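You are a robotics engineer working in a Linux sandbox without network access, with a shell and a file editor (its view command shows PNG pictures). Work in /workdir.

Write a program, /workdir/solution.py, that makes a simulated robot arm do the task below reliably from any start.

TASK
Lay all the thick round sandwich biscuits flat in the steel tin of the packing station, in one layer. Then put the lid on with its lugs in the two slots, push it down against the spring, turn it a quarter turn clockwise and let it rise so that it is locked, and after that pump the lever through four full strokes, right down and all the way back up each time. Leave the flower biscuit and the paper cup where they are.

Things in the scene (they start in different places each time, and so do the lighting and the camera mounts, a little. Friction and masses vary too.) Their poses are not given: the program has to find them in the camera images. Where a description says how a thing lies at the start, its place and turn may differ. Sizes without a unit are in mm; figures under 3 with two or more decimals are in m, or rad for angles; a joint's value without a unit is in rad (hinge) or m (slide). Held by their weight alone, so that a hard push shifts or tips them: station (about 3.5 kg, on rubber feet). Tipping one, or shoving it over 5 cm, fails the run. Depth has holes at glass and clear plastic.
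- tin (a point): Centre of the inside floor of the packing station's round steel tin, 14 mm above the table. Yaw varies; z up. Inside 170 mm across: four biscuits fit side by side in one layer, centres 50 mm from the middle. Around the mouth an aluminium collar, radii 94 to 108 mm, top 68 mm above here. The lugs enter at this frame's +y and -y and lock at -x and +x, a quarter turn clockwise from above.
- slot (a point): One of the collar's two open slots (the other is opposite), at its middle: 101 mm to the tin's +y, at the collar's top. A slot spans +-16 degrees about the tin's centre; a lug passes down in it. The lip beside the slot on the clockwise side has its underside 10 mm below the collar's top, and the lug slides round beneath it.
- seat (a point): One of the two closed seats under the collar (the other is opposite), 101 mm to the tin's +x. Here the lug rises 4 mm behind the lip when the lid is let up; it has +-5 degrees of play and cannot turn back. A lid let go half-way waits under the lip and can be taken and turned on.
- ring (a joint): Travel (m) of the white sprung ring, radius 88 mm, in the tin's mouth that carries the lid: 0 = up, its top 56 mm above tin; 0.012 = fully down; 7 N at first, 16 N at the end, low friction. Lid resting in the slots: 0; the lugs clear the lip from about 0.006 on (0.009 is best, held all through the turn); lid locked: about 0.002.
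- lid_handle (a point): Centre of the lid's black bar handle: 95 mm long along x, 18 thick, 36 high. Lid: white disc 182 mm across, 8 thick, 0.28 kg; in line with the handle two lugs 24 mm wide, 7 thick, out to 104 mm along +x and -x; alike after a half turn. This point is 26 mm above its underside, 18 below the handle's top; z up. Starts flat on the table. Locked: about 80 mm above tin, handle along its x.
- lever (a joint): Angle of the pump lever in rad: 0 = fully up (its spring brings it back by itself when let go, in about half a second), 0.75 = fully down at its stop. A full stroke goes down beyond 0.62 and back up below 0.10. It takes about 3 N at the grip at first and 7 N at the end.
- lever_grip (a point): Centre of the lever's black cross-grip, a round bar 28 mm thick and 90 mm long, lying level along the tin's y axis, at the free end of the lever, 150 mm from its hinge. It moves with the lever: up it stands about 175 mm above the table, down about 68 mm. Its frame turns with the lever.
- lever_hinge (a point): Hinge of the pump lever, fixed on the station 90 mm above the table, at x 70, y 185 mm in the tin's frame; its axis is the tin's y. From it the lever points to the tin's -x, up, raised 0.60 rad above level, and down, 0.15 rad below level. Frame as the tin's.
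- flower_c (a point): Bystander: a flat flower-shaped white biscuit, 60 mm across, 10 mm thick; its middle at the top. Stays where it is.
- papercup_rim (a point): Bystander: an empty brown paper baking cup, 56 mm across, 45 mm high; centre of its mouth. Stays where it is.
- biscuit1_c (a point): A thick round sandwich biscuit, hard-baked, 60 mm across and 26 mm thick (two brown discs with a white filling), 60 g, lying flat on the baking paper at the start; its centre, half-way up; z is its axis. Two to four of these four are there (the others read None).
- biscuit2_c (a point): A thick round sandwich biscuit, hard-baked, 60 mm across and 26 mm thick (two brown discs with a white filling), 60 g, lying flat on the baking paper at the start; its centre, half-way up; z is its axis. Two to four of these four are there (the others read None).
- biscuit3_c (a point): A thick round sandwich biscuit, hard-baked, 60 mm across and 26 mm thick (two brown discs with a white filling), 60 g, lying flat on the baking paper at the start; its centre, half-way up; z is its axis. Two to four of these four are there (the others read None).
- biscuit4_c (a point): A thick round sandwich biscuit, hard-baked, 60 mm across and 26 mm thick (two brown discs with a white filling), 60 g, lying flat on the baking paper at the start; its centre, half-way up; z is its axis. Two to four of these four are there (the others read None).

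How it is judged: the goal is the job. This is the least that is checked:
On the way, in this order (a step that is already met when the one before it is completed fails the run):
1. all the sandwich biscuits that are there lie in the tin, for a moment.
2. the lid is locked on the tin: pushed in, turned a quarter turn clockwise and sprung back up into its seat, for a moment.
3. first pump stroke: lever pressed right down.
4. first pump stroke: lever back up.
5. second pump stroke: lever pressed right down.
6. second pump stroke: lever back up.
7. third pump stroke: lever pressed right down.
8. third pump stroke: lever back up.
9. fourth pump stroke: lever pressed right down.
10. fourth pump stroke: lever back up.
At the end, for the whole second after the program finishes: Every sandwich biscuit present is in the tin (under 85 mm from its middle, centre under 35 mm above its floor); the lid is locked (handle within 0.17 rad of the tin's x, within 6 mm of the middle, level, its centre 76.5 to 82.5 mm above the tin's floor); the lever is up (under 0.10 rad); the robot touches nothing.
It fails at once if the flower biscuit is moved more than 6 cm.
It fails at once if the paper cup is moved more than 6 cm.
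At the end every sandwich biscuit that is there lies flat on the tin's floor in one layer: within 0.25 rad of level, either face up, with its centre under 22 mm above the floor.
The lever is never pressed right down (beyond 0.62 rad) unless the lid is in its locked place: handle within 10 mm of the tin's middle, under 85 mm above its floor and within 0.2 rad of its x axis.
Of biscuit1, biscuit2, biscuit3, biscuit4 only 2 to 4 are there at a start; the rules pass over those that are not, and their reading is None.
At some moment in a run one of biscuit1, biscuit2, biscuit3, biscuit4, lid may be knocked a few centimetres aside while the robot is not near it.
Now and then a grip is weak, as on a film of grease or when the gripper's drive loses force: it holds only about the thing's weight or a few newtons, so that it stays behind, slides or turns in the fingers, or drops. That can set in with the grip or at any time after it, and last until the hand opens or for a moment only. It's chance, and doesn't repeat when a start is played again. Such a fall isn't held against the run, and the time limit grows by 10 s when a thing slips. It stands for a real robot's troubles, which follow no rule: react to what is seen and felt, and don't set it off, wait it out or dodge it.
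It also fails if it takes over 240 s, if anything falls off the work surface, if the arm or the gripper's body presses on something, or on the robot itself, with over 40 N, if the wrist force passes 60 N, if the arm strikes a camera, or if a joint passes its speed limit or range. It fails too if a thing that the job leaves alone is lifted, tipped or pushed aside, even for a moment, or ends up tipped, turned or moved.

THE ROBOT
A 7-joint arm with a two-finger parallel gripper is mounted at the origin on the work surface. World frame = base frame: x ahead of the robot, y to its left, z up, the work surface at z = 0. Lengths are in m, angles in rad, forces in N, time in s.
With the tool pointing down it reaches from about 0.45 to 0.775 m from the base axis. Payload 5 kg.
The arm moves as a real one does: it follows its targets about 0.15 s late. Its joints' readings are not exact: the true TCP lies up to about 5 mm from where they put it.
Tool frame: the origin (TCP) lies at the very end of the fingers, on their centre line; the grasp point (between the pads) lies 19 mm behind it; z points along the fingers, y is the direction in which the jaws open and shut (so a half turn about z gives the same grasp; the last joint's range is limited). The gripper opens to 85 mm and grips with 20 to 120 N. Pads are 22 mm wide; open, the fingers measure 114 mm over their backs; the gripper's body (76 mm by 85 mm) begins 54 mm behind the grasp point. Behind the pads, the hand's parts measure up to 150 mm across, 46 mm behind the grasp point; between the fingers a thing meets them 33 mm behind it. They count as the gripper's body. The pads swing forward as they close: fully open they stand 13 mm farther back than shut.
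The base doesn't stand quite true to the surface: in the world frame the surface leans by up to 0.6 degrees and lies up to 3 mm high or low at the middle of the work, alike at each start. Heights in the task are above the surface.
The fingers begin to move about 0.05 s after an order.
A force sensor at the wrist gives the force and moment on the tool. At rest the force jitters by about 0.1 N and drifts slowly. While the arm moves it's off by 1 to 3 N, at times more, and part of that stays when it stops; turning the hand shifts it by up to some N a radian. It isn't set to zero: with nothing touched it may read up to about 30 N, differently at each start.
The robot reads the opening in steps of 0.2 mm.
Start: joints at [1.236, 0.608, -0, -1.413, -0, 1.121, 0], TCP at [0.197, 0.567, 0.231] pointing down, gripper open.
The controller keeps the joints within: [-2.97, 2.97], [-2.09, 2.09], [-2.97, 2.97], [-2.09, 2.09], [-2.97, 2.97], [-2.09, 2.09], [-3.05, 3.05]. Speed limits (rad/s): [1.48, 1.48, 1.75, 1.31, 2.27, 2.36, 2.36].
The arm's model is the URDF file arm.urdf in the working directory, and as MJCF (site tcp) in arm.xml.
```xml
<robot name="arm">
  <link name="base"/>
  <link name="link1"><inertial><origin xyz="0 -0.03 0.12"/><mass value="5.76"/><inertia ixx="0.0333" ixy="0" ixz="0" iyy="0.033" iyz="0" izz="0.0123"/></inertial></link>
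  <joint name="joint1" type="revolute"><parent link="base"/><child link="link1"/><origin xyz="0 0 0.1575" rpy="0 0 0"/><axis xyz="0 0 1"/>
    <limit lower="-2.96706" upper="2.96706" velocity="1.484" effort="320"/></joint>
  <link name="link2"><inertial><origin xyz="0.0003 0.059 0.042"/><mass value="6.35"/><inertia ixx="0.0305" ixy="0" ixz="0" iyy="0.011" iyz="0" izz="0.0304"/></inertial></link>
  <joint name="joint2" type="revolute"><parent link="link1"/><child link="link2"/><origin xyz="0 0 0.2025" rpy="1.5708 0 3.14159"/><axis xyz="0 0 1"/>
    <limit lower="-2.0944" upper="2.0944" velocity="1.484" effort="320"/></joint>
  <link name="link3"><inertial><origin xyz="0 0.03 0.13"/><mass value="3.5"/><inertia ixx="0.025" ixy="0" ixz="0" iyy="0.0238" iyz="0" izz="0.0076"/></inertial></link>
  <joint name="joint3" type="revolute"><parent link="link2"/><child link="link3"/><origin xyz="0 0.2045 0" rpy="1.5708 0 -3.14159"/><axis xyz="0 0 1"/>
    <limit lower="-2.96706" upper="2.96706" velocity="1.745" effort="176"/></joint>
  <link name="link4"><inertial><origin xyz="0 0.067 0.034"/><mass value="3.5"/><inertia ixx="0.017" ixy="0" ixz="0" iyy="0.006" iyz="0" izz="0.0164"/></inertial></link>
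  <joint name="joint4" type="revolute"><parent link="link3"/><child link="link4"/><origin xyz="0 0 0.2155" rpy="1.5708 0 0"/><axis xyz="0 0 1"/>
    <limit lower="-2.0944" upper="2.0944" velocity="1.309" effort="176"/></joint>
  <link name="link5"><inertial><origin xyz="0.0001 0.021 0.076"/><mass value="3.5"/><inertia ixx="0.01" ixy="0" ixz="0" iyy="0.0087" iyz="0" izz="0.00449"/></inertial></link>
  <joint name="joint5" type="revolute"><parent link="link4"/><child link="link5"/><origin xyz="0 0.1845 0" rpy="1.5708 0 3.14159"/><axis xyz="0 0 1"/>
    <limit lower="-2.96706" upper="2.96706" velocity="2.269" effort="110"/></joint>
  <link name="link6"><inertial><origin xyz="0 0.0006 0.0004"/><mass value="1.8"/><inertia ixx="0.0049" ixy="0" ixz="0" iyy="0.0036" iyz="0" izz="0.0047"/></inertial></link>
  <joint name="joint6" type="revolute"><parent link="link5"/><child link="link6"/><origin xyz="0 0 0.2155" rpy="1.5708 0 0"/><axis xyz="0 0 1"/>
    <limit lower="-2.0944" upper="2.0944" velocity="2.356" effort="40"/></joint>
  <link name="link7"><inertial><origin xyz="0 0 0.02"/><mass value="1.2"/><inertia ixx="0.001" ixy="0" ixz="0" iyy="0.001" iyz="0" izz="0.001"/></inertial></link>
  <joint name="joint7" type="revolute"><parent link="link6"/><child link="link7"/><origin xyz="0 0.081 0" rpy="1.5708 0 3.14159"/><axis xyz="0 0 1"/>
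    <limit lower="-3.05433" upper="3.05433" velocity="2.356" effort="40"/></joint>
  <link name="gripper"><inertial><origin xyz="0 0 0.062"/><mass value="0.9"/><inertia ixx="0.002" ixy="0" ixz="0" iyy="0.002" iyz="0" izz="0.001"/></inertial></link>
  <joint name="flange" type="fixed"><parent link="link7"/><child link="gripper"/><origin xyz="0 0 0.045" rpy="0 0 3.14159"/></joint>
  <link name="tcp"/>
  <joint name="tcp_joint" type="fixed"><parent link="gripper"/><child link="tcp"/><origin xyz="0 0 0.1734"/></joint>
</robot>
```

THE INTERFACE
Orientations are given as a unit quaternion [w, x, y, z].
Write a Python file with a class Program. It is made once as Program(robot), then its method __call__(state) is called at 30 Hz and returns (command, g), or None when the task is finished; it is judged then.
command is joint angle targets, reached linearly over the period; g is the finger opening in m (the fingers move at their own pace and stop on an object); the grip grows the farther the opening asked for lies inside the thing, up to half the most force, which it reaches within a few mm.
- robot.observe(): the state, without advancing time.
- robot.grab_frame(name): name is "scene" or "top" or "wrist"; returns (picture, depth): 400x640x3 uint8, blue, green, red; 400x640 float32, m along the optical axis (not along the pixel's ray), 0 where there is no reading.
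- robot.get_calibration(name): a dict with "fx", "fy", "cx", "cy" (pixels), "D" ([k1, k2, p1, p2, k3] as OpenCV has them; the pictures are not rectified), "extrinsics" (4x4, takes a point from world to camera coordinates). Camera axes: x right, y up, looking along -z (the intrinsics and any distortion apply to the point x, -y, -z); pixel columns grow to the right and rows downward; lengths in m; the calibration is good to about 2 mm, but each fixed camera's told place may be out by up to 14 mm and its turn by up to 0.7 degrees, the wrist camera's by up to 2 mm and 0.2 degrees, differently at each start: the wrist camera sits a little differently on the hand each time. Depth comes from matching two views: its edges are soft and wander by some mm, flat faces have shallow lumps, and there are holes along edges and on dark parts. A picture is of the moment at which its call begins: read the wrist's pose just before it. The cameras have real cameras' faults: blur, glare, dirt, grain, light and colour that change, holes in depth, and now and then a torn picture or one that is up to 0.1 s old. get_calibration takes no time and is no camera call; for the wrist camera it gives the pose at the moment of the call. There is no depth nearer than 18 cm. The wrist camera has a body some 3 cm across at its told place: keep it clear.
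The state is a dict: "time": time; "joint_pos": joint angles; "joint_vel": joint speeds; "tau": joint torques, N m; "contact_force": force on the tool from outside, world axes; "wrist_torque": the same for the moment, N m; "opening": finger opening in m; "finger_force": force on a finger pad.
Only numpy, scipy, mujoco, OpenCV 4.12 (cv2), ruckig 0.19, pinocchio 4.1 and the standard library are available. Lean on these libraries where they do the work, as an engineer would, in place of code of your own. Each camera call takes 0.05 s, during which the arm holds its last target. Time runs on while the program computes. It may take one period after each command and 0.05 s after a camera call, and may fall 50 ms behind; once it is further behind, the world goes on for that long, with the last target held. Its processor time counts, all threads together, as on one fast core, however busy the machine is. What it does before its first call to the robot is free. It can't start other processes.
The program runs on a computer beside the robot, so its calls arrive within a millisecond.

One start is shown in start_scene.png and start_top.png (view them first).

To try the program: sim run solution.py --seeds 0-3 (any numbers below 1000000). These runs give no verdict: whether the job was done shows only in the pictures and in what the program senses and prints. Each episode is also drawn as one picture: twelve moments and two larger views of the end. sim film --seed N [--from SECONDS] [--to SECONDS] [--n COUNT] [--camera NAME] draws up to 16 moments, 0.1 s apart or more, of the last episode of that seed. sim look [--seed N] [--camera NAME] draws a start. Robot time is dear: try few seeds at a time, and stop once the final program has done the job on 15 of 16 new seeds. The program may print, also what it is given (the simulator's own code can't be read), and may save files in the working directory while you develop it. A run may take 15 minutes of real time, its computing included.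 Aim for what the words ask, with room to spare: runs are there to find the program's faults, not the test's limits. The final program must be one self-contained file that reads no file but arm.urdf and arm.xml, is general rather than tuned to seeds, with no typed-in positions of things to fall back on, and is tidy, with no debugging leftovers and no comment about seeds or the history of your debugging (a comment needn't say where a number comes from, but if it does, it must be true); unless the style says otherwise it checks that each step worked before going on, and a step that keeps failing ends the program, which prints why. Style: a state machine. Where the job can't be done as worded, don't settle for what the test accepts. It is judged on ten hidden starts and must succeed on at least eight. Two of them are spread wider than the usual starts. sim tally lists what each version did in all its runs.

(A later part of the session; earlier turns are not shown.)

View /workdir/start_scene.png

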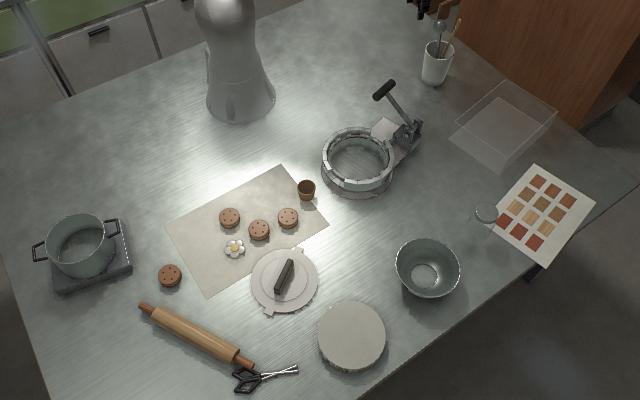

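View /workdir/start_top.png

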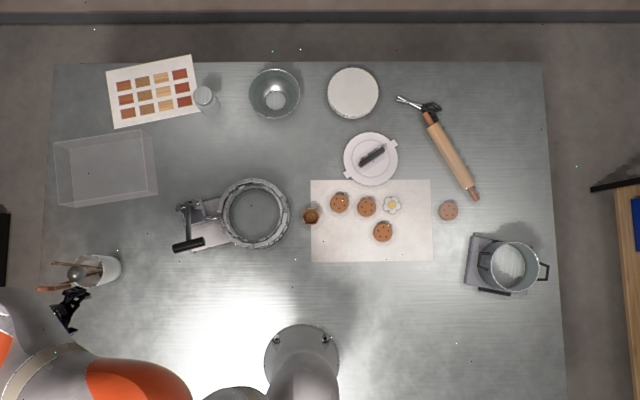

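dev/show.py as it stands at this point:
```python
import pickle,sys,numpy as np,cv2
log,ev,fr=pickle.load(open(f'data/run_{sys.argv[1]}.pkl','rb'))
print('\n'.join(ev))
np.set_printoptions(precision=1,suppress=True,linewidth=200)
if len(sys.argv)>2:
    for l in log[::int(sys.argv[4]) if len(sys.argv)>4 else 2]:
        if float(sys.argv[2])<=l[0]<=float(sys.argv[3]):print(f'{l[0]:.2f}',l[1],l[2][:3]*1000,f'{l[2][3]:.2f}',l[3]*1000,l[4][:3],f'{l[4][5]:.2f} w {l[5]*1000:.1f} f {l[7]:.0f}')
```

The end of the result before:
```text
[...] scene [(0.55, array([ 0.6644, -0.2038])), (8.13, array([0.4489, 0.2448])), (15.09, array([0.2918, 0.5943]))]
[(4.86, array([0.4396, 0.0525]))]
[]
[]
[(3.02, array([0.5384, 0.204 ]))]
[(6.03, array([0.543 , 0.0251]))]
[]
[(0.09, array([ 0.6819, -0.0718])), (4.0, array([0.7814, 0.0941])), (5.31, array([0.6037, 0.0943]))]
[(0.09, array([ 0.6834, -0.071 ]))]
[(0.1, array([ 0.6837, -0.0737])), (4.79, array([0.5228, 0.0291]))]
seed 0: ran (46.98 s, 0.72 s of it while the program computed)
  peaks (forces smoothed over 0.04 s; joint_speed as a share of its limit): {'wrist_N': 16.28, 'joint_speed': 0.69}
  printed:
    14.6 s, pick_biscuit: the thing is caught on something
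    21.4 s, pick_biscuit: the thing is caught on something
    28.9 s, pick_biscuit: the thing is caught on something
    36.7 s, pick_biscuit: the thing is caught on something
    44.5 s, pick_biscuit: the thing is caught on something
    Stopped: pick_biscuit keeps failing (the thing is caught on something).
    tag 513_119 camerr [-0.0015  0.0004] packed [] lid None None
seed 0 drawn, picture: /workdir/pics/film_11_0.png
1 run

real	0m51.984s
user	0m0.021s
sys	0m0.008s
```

```bash
cd /workdir; python dev/show.py 513_119 11.5 15 1
```

```text
0.0 find_station 
0.1 calibrate  st [0.5133 0.1192 0.0043] -0.279
7.0 check_tin [] total 0 cand 5 st [0.5133 0.119  0.0042] -0.279
7.8 locate_biscuit Biscuit(centre=array([ 0.5497, -0.3252,  0.0133]), axis=array([ 0.0054, -0.0081,  1.    ]), standing=False)
10.0 pick_biscuit 
14.6 locate_biscuit Biscuit(centre=array([ 0.5505, -0.3244,  0.0133]), axis=array([-0.0072, -0.013 ,  0.9999]), standing=False)
16.7 pick_biscuit 
21.4 locate_biscuit Biscuit(centre=array([ 0.5511, -0.3237,  0.0133]), axis=array([-0.0116, -0.0177,  0.9998]), standing=False)
23.8 pick_biscuit 
28.9 locate_biscuit Biscuit(centre=array([ 0.5499, -0.3223,  0.0133]), axis=array([ 0.0001, -0.01  ,  1.    ]), standing=False)
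31.8 pick_biscuit 
36.7 locate_biscuit Biscuit(centre=array([ 0.5502, -0.3229,  0.0133]), axis=array([ 0.008 , -0.0104,  0.9999]), standing=False)
39.3 pick_biscuit 
11.52 pick_biscuit [ 550.3 -325.7   75.4] -0.68 [ 551.  -326.3  117.6] [ 4.2  1.2 -9.8] -0.01 w 78.0 f 0
11.55 pick_biscuit [ 550.2 -325.6   67.2] -0.68 [ 550.9 -326.2  109.3] [ 4.1  1.4 -9.1] -0.01 w 78.0 f 0
11.58 pick_biscuit [ 550.1 -325.6   59.6] -0.68 [ 550.9 -326.1  101. ] [ 4.   1.9 -9.1] -0.01 w 78.0 f 0
11.62 pick_biscuit [ 550.1 -325.5   52.6] -0.68 [ 550.8 -326.1   92.7] [ 3.9  0.8 -8.7] -0.01 w 78.0 f 0
11.65 pick_biscuit [ 550.  -325.5   46.7] -0.68 [ 550.7 -326.    84.5] [ 5.   1.3 -8.1] -0.01 w 78.0 f 0
11.68 pick_biscuit [ 550.  -325.4   41.7] -0.68 [ 550.6 -325.9   76.5] [ 4.4  0.4 -8.4] -0.01 w 78.0 f 0
11.72 pick_biscuit [ 549.9 -325.4   37.7] -0.68 [ 550.5 -325.8   68.9] [ 4.3  0.6 -9.4] -0.02 w 78.0 f 0
11.75 pick_biscuit [ 549.9 -325.4   34.7] -0.68 [ 550.3 -325.7   61.8] [ 4.8  0.4 -9.9] -0.02 w 78.0 f 0
11.78 pick_biscuit [ 549.9 -325.3   32.8] -0.68 [ 550.2 -325.6   55.4] [  4.8   0.7 -10. ] -0.01 w 78.0 f 0
11.82 pick_biscuit [ 549.9 -325.3   31.7] -0.68 [ 550.1 -325.5   49.8] [  3.7   1.  -10. ] -0.01 w 78.0 f 0
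11.85 pick_biscuit [ 549.9 -325.3   31.2] -0.68 [ 550.  -325.4   45. ] [  4.1   1.  -10. ] -0.01 w 78.0 f 0
11.88 pick_biscuit [ 549.9 -325.3   31.1] -0.68 [ 549.9 -325.4   41.2] [  4.2   0.9 -11. ] -0.00 w 78.0 f 0
11.92 pick_biscuit [ 549.9 -325.3   31.1] -0.68 [ 549.8 -325.3   38.2] [ 5.2  1.4 -9.9] -0.01 w 78.0 f 0
11.95 pick_biscuit [ 549.9 -325.3   31.1] -0.68 [ 549.8 -325.3   35.9] [  5.3   1.3 -10.4] -0.01 w 78.0 f 0
11.98 pick_biscuit [ 549.9 -325.3   31.1] -0.68 [ 549.8 -325.3   34.3] [ 4.7  1.5 -9.7] -0.01 w 78.0 f 0
12.02 pick_biscuit [ 549.9 -325.3   31.1] -0.68 [ 549.8 -325.3   33.2] [ 4.5  1.3 -9.9] -0.02 w 78.0 f 0
12.05 pick_biscuit [ 549.9 -325.3   31.1] -0.68 [ 549.8 -325.3   32.5] [ 4.4  1.7 -9.6] -0.01 w 78.0 f 0
12.08 pick_biscuit [ 549.9 -325.3   31.1] -0.68 [ 549.8 -325.3   32. ] [ 4.6  1.6 -9.2] -0.01 w 78.0 f 0
12.12 pick_biscuit [ 549.9 -325.3   31.1] -0.68 [ 549.8 -325.3   31.7] [ 4.6  1.6 -9. ] -0.01 w 78.0 f 0
12.15 pick_biscuit [ 549.9 -325.3   31.1] -0.68 [ 549.8 -325.3   31.5] [ 4.7  1.6 -8.9] -0.01 w 78.0 f 0
12.18 pick_biscuit [ 549.9 -325.3   31.1] -0.68 [ 549.9 -325.3   31.4] [ 4.5  1.7 -8.8] -0.01 w 78.0 f 0
12.22 pick_biscuit [ 549.9 -325.3   31.1] -0.68 [ 549.9 -325.3   31.3] [ 4.4  1.6 -8.9] -0.01 w 78.0 f 0
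12.25 pick_biscuit [ 549.9 -325.3   31. ] -0.68 [ 549.9 -325.3   31.2] [ 4.5  1.7 -8.8] -0.02 w 78.0 f 0
12.28 pick_biscuit [ 549.9 -325.3   30.7] -0.68 [ 549.9 -325.3   31.2] [ 4.5  1.6 -8.9] -0.01 w 78.0 f 0
12.32 pick_biscuit [ 549.9 -325.3   29.9] -0.68 [ 549.8 -325.3   31.1] [ 4.5  1.7 -9. ] -0.01 w 78.0 f 0
12.35 pick_biscuit [ 549.9 -325.3   28.7] -0.68 [ 549.9 -325.4   31.1] [ 4.6  1.7 -8.6] -0.01 w 78.0 f 0
12.38 pick_biscuit [ 549.8 -325.3   27.4] -0.68 [ 549.9 -325.3   30.9] [ 4.4  1.9 -8.4] -0.01 w 78.0 f 0
12.42 pick_biscuit [ 549.8 -325.3   26.1] -0.68 [ 549.9 -325.4   30.5] [ 4.1  1.9 -8.5] -0.01 w 78.0 f 0
12.45 pick_biscuit [ 549.8 -325.3   24.7] -0.68 [ 549.9 -325.4   29.9] [ 4.1  1.7 -8.1] -0.02 w 78.0 f 0
12.48 pick_biscuit [ 549.8 -325.3   23.4] -0.68 [ 549.9 -325.3   29.1] [ 4.4  1.9 -8.3] -0.02 w 78.0 f 0
12.52 pick_biscuit [ 549.8 -325.3   22.1] -0.68 [ 549.9 -325.3   28.1] [ 4.5  2.1 -8.7] -0.00 w 78.0 f 0
12.55 pick_biscuit [ 549.8 -325.2   20.7] -0.68 [ 549.9 -325.3   27. ] [ 4.5  2.  -8.3] -0.02 w 78.0 f 0
12.58 pick_biscuit [ 549.8 -325.2   19.4] -0.68 [ 549.9 -325.3   25.9] [ 4.6  1.9 -8.8] -0.01 w 78.0 f 0
12.62 pick_biscuit [ 549.8 -325.2   18.1] -0.68 [ 549.8 -325.3   24.6] [ 4.3  1.8 -8.4] -0.02 w 78.0 f 0
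12.65 pick_biscuit [ 549.7 -325.2   16.7] -0.68 [ 549.8 -325.3   23.4] [ 4.6  1.8 -8.6] -0.01 w 78.0 f 0
12.68 pick_biscuit [ 549.7 -325.2   15.4] -0.68 [ 549.8 -325.2   22.1] [ 4.3  1.3 -8.9] -0.01 w 78.0 f 0
12.72 pick_biscuit [ 549.7 -325.2   14.1] -0.68 [ 549.8 -325.3   20.8] [ 4.3  1.4 -9. ] -0.01 w 78.0 f 0
12.75 pick_biscuit [ 549.7 -325.2   12.7] -0.68 [ 549.7 -325.2   19.4] [ 4.   1.4 -8.4] -0.02 w 78.0 f 0
12.78 pick_biscuit [ 549.7 -325.2   11.4] -0.68 [ 549.8 -325.2   18.1] [ 4.2  1.8 -8.6] -0.02 w 78.0 f 0
12.82 pick_biscuit [ 549.7 -325.2   10.1] -0.68 [ 549.8 -325.2   16.8] [ 4.3  1.5 -9. ] -0.01 w 78.0 f 0
12.85 pick_biscuit [ 549.7 -325.1    8.7] -0.68 [ 549.7 -325.2   15.5] [ 4.2  1.6 -8.7] -0.01 w 78.0 f 0
12.88 pick_biscuit [ 549.7 -325.1    7.5] -0.68 [ 549.8 -325.2   14.2] [ 4.2  1.7 -8.7] -0.01 w 78.0 f 0
12.92 pick_biscuit [ 549.7 -325.1    6.6] -0.68 [ 549.7 -325.2   12.8] [ 4.5  1.4 -9. ] -0.01 w 78.0 f 0
12.95 pick_biscuit [ 549.6 -325.1    6.2] -0.68 [ 549.7 -325.2   11.5] [ 4.5  1.2 -8.6] -0.01 w 78.0 f 0
12.98 pick_biscuit [ 549.6 -325.1    6.1] -0.68 [ 549.7 -325.2   10.3] [ 4.6  1.2 -8.8] -0.01 w 78.0 f 0
13.02 pick_biscuit [ 549.6 -325.1    6.1] -0.68 [ 549.6 -325.2    9.1] [ 4.8  1.1 -9.3] -0.01 w 78.0 f 0
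13.05 pick_biscuit [ 549.6 -325.1    6.1] -0.68 [ 549.6 -325.1    8.2] [ 4.6  1.4 -9.2] -0.01 w 78.0 f 0
13.08 pick_biscuit [ 549.6 -325.1    6.1] -0.68 [ 549.6 -325.1    7.5] [ 4.9  1.7 -9. ] -0.01 w 78.0 f 0
13.12 pick_biscuit [ 549.6 -325.1    6.1] -0.68 [ 549.6 -325.1    7.1] [ 4.4  1.8 -9. ] -0.01 w 78.0 f 0
13.15 pick_biscuit [ 549.6 -325.1    6.1] -0.68 [ 549.6 -325.1    6.7] [ 4.7  1.5 -9. ] -0.01 w 78.0 f 0
13.18 pick_biscuit [ 549.6 -325.1    6.1] -0.68 [ 549.6 -325.1    6.5] [ 4.5  1.7 -8.9] -0.01 w 78.0 f 0
13.22 pick_biscuit [ 549.6 -325.1    6.1] -0.68 [ 549.6 -325.1    6.4] [ 4.5  1.6 -8.7] -0.02 w 78.0 f 0
13.25 pick_biscuit [ 549.6 -325.1    6.1] -0.68 [ 549.6 -325.1    6.3] [ 4.5  1.6 -8.8] -0.01 w 78.0 f 0
13.28 pick_biscuit [ 549.6 -325.1    6.1] -0.68 [ 549.6 -325.1    6.2] [ 4.4  1.5 -8.9] -0.01 w 78.0 f 0
13.32 pick_biscuit [ 549.6 -325.1    6.1] -0.68 [ 549.6 -325.1    6.2] [ 4.6  1.4 -8.8] -0.01 w 78.0 f 0
13.35 pick_biscuit [ 549.6 -325.1    6.1] -0.68 [ 549.7 -325.1    6.1] [ 4.6  1.5 -8.8] -0.01 w 76.6 f 0
13.38 pick_biscuit [ 549.6 -325.1    6.1] -0.68 [ 549.7 -325.1    6.1] [ 4.5  1.6 -9. ] -0.01 w 72.2 f 0
13.42 pick_biscuit [ 549.6 -325.1    6.1] -0.68 [ 549.6 -325.1    6.1] [ 4.4  1.6 -8.8] -0.01 w 67.7 f 0
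13.45 pick_biscuit [ 549.6 -325.1    6.1] -0.68 [ 549.6 -325.1    6.1] [ 4.3  1.6 -8.7] -0.00 w 62.9 f 0
13.48 pick_biscuit [ 549.6 -325.1    6.1] -0.68 [ 549.6 -325.1    6.1] [-5.8  7.6 43.1] -0.01 w 58.3 f 54
13.52 pick_biscuit [ 549.6 -325.1    6.1] -0.68 [ 550.  -325.3    6.6] [3.5 2.4 2. ] -0.01 w 57.9 f 62
13.55 pick_biscuit [ 549.6 -325.1    6.1] -0.68 [ 549.9 -325.3    6.6] [2.9 2.5 5.1] -0.01 w 57.9 f 62
13.58 pick_biscuit [ 549.6 -325.1    6.1] -0.68 [ 549.9 -325.3    6.5] [2.9 2.6 5.1] -0.01 w 57.9 f 62
13.62 pick_biscuit [ 549.6 -325.1    6.1] -0.68 [ 550.  -325.3    6.6] [3.  2.6 5.1] -0.01 w 57.9 f 62
13.65 pick_biscuit [ 549.7 -325.1    6.4] -0.68 [ 550.  -325.3    6.6] [2.9 2.6 5. ] -0.02 w 57.9 f 62
13.68 pick_biscuit [ 549.7 -325.1    7.3] -0.68 [ 549.9 -325.3    6.6] [3.2 2.5 4.4] -0.01 w 57.9 f 62
13.72 pick_biscuit [ 549.7 -325.1    8.6] -0.68 [ 549.9 -325.3    6.6] [3.7 2.  1.3] -0.01 w 57.9 f 62
13.75 pick_biscuit [ 549.7 -325.2   10.2] -0.68 [ 549.9 -325.3    6.7] [ 5.3  1.1 -6.1] -0.01 w 57.9 f 63
13.78 pick_biscuit [ 549.7 -325.1    6.4] -0.68 [ 549.8 -325.2    6.9] [ 4.3  1.8 -9.9] -0.01 w 57.7 f 64
13.82 pick_biscuit [ 549.7 -325.1    6.4] -0.68 [ 549.7 -325.1    7.4] [ 4.   1.6 -9.2] -0.01 w 57.7 f 64
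13.85 pick_biscuit [ 549.7 -325.1    6.4] -0.68 [ 549.7 -325.1    7.7] [ 4.4  1.6 -8.3] -0.01 w 57.7 f 64
13.88 pick_biscuit [ 549.7 -325.1    6.4] -0.68 [ 549.7 -325.2    7.5] [ 4.4  1.5 -9.3] -0.01 w 57.7 f 64
13.92 pick_biscuit [ 549.7 -325.1    6.4] -0.68 [ 549.7 -325.2    7.3] [ 4.2  1.5 -9.5] -0.01 w 57.7 f 64
13.95 pick_biscuit [ 549.7 -325.1    6.4] -0.68 [ 549.6 -325.1    7. ] [ 4.   1.7 -9.4] -0.01 w 57.7 f 64
13.98 pick_biscuit [ 549.7 -325.1    6.4] -0.68 [ 549.6 -325.1    6.8] [ 4.2  1.7 -9.2] -0.01 w 57.7 f 64
14.02 pick_biscuit [ 549.7 -325.1    6.4] -0.68 [ 549.7 -325.1    6.7] [ 3.8  2.1 -4.5] -0.02 w 57.7 f 64
14.05 pick_biscuit [ 549.7 -325.1    6.3] -0.68 [ 549.7 -325.1    6.7] [ 3.4  2.4 -3.6] -0.02 w 57.7 f 64
14.08 pick_biscuit [ 549.6 -325.1    6.3] -0.68 [ 549.7 -325.1    6.7] [ 3.4  2.4 -2.4] -0.02 w 57.7 f 64
14.12 pick_biscuit [ 549.6 -325.1    6.2] -0.68 [ 549.7 -325.2    6.7] [ 3.2  2.4 -1.3] -0.01 w 57.7 f 65
14.15 pick_biscuit [ 549.6 -325.1    6.1] -0.68 [ 549.7 -325.2    6.7] [2.8 2.8 0.1] -0.01 w 57.7 f 65
14.18 pick_biscuit [ 549.6 -325.1    6.1] -0.68 [ 549.8 -325.2    6.7] [2.5 2.9 1.8] -0.01 w 57.7 f 65
14.22 pick_biscuit [ 549.6 -325.1    6.1] -0.68 [ 549.8 -325.2    6.6] [2.2 3.  3.3] -0.01 w 57.7 f 65
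14.25 pick_biscuit [ 549.6 -325.1    6.1] -0.68 [ 549.8 -325.2    6.6] [1.9 3.1 4.7] -0.01 w 57.7 f 65
14.28 pick_biscuit [ 549.6 -325.1    6.1] -0.68 [ 549.8 -325.2    6.6] [1.7 3.3 5.5] -0.01 w 57.7 f 65
14.32 pick_biscuit [ 549.6 -325.1    6.1] -0.68 [ 549.8 -325.2    6.6] [1.6 3.3 6.1] -0.01 w 57.7 f 65
14.35 pick_biscuit [ 549.6 -325.1    6.1] -0.68 [ 549.9 -325.3    6.6] [ 4.9  1.4 -9.3] -0.01 w 59.3 f 16
14.38 pick_biscuit [ 549.6 -325.1    6.1] -0.68 [ 549.7 -325.2    6.3] [ 4.4  1.5 -8.9] -0.02 w 63.7 f 0
14.42 pick_biscuit [ 549.6 -325.1    6.1] -0.68 [ 549.7 -325.1    6.2] [ 4.5  1.8 -8.8] -0.01 w 67.5 f 0
14.45 pick_biscuit [ 549.6 -325.1    6.1] -0.68 [ 549.6 -325.1    6.1] [ 4.4  1.6 -8.9] -0.01 w 67.9 f 0
14.48 pick_biscuit [ 549.6 -325.1    6.1] -0.68 [ 549.6 -325.1    6.1] [ 4.4  1.6 -8.8] -0.01 w 68.1 f 0
14.52 pick_biscuit [ 549.6 -325.1    6.1] -0.68 [ 549.7 -325.1    6.1] [ 4.4  1.6 -8.8] -0.01 w 68.1 f 0
14.55 locate_biscuit [ 549.6 -325.1    6.1] -0.68 [ 549.6 -325.1    6.1] [ 4.4  1.6 -8.8] -0.01 w 68.1 f 0
14.58 locate_biscuit [ 549.6 -325.1    6.4] -0.68 [ 549.7 -325.1    6.1] [ 4.5  1.7 -8.9] -0.01 w 68.1 f 0
14.62 locate_biscuit [ 549.6 -325.1    7.3] -0.68 [ 549.7 -325.1    6.1] [ 4.4  1.6 -8.7] -0.02 w 68.1 f 0
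14.65 locate_biscuit [ 549.6 -325.1    8.9] -0.68 [ 549.6 -325.1    6.1] [ 4.4  1.5 -9. ] -0.01 w 68.1 f 0
14.68 locate_biscuit [ 549.6 -325.1   11.5] -0.68 [ 549.6 -325.1    6.3] [ 4.4  1.7 -9.2] -0.01 w 68.1 f 0
14.72 locate_biscuit [ 549.6 -325.1   15.2] -0.68 [ 549.6 -325.1    6.7] [ 4.4  1.4 -9.6] -0.01 w 68.1 f 0
14.75 locate_biscuit [ 549.6 -325.1   19.8] -0.68 [ 549.6 -325.1    7.6] [ 4.4  1.4 -9.8] -0.01 w 68.1 f 0
14.78 locate_biscuit [ 549.6 -325.1   25.4] -0.68 [ 549.5 -325.1    9. ] [ 4.5  1.7 -9.8] -0.01 w 68.1 f 0
14.82 locate_biscuit [ 549.6 -325.1   32. ] -0.68 [ 549.5 -325.    11.1] [  4.2   1.9 -10. ] -0.01 w 68.1 f 0
14.85 locate_biscuit [ 549.6 -325.1   39.7] -0.68 [ 549.5 -325.    14.1] [  4.    1.7 -11.1] -0.01 w 68.1 f 0
14.88 locate_biscuit [ 549.6 -325.1   48.3] -0.68 [ 549.5 -325.    17.9] [  4.    0.9 -11.4] -0.01 w 68.1 f 0
14.92 locate_biscuit [ 549.6 -325.1   57.6] -0.68 [ 549.5 -325.    22.6] [  4.2   0.9 -11.4] -0.02 w 68.1 f 0
14.95 locate_biscuit [ 549.6 -325.1   67.3] -0.68 [ 549.5 -325.    28.2] [  4.    1.2 -10.8] -0.01 w 68.1 f 0
14.98 locate_biscuit [ 549.6 -325.1   77.3] -0.68 [ 549.6 -325.1   34.8] [  3.7   1.8 -11.2] -0.02 w 68.1 f 0
```

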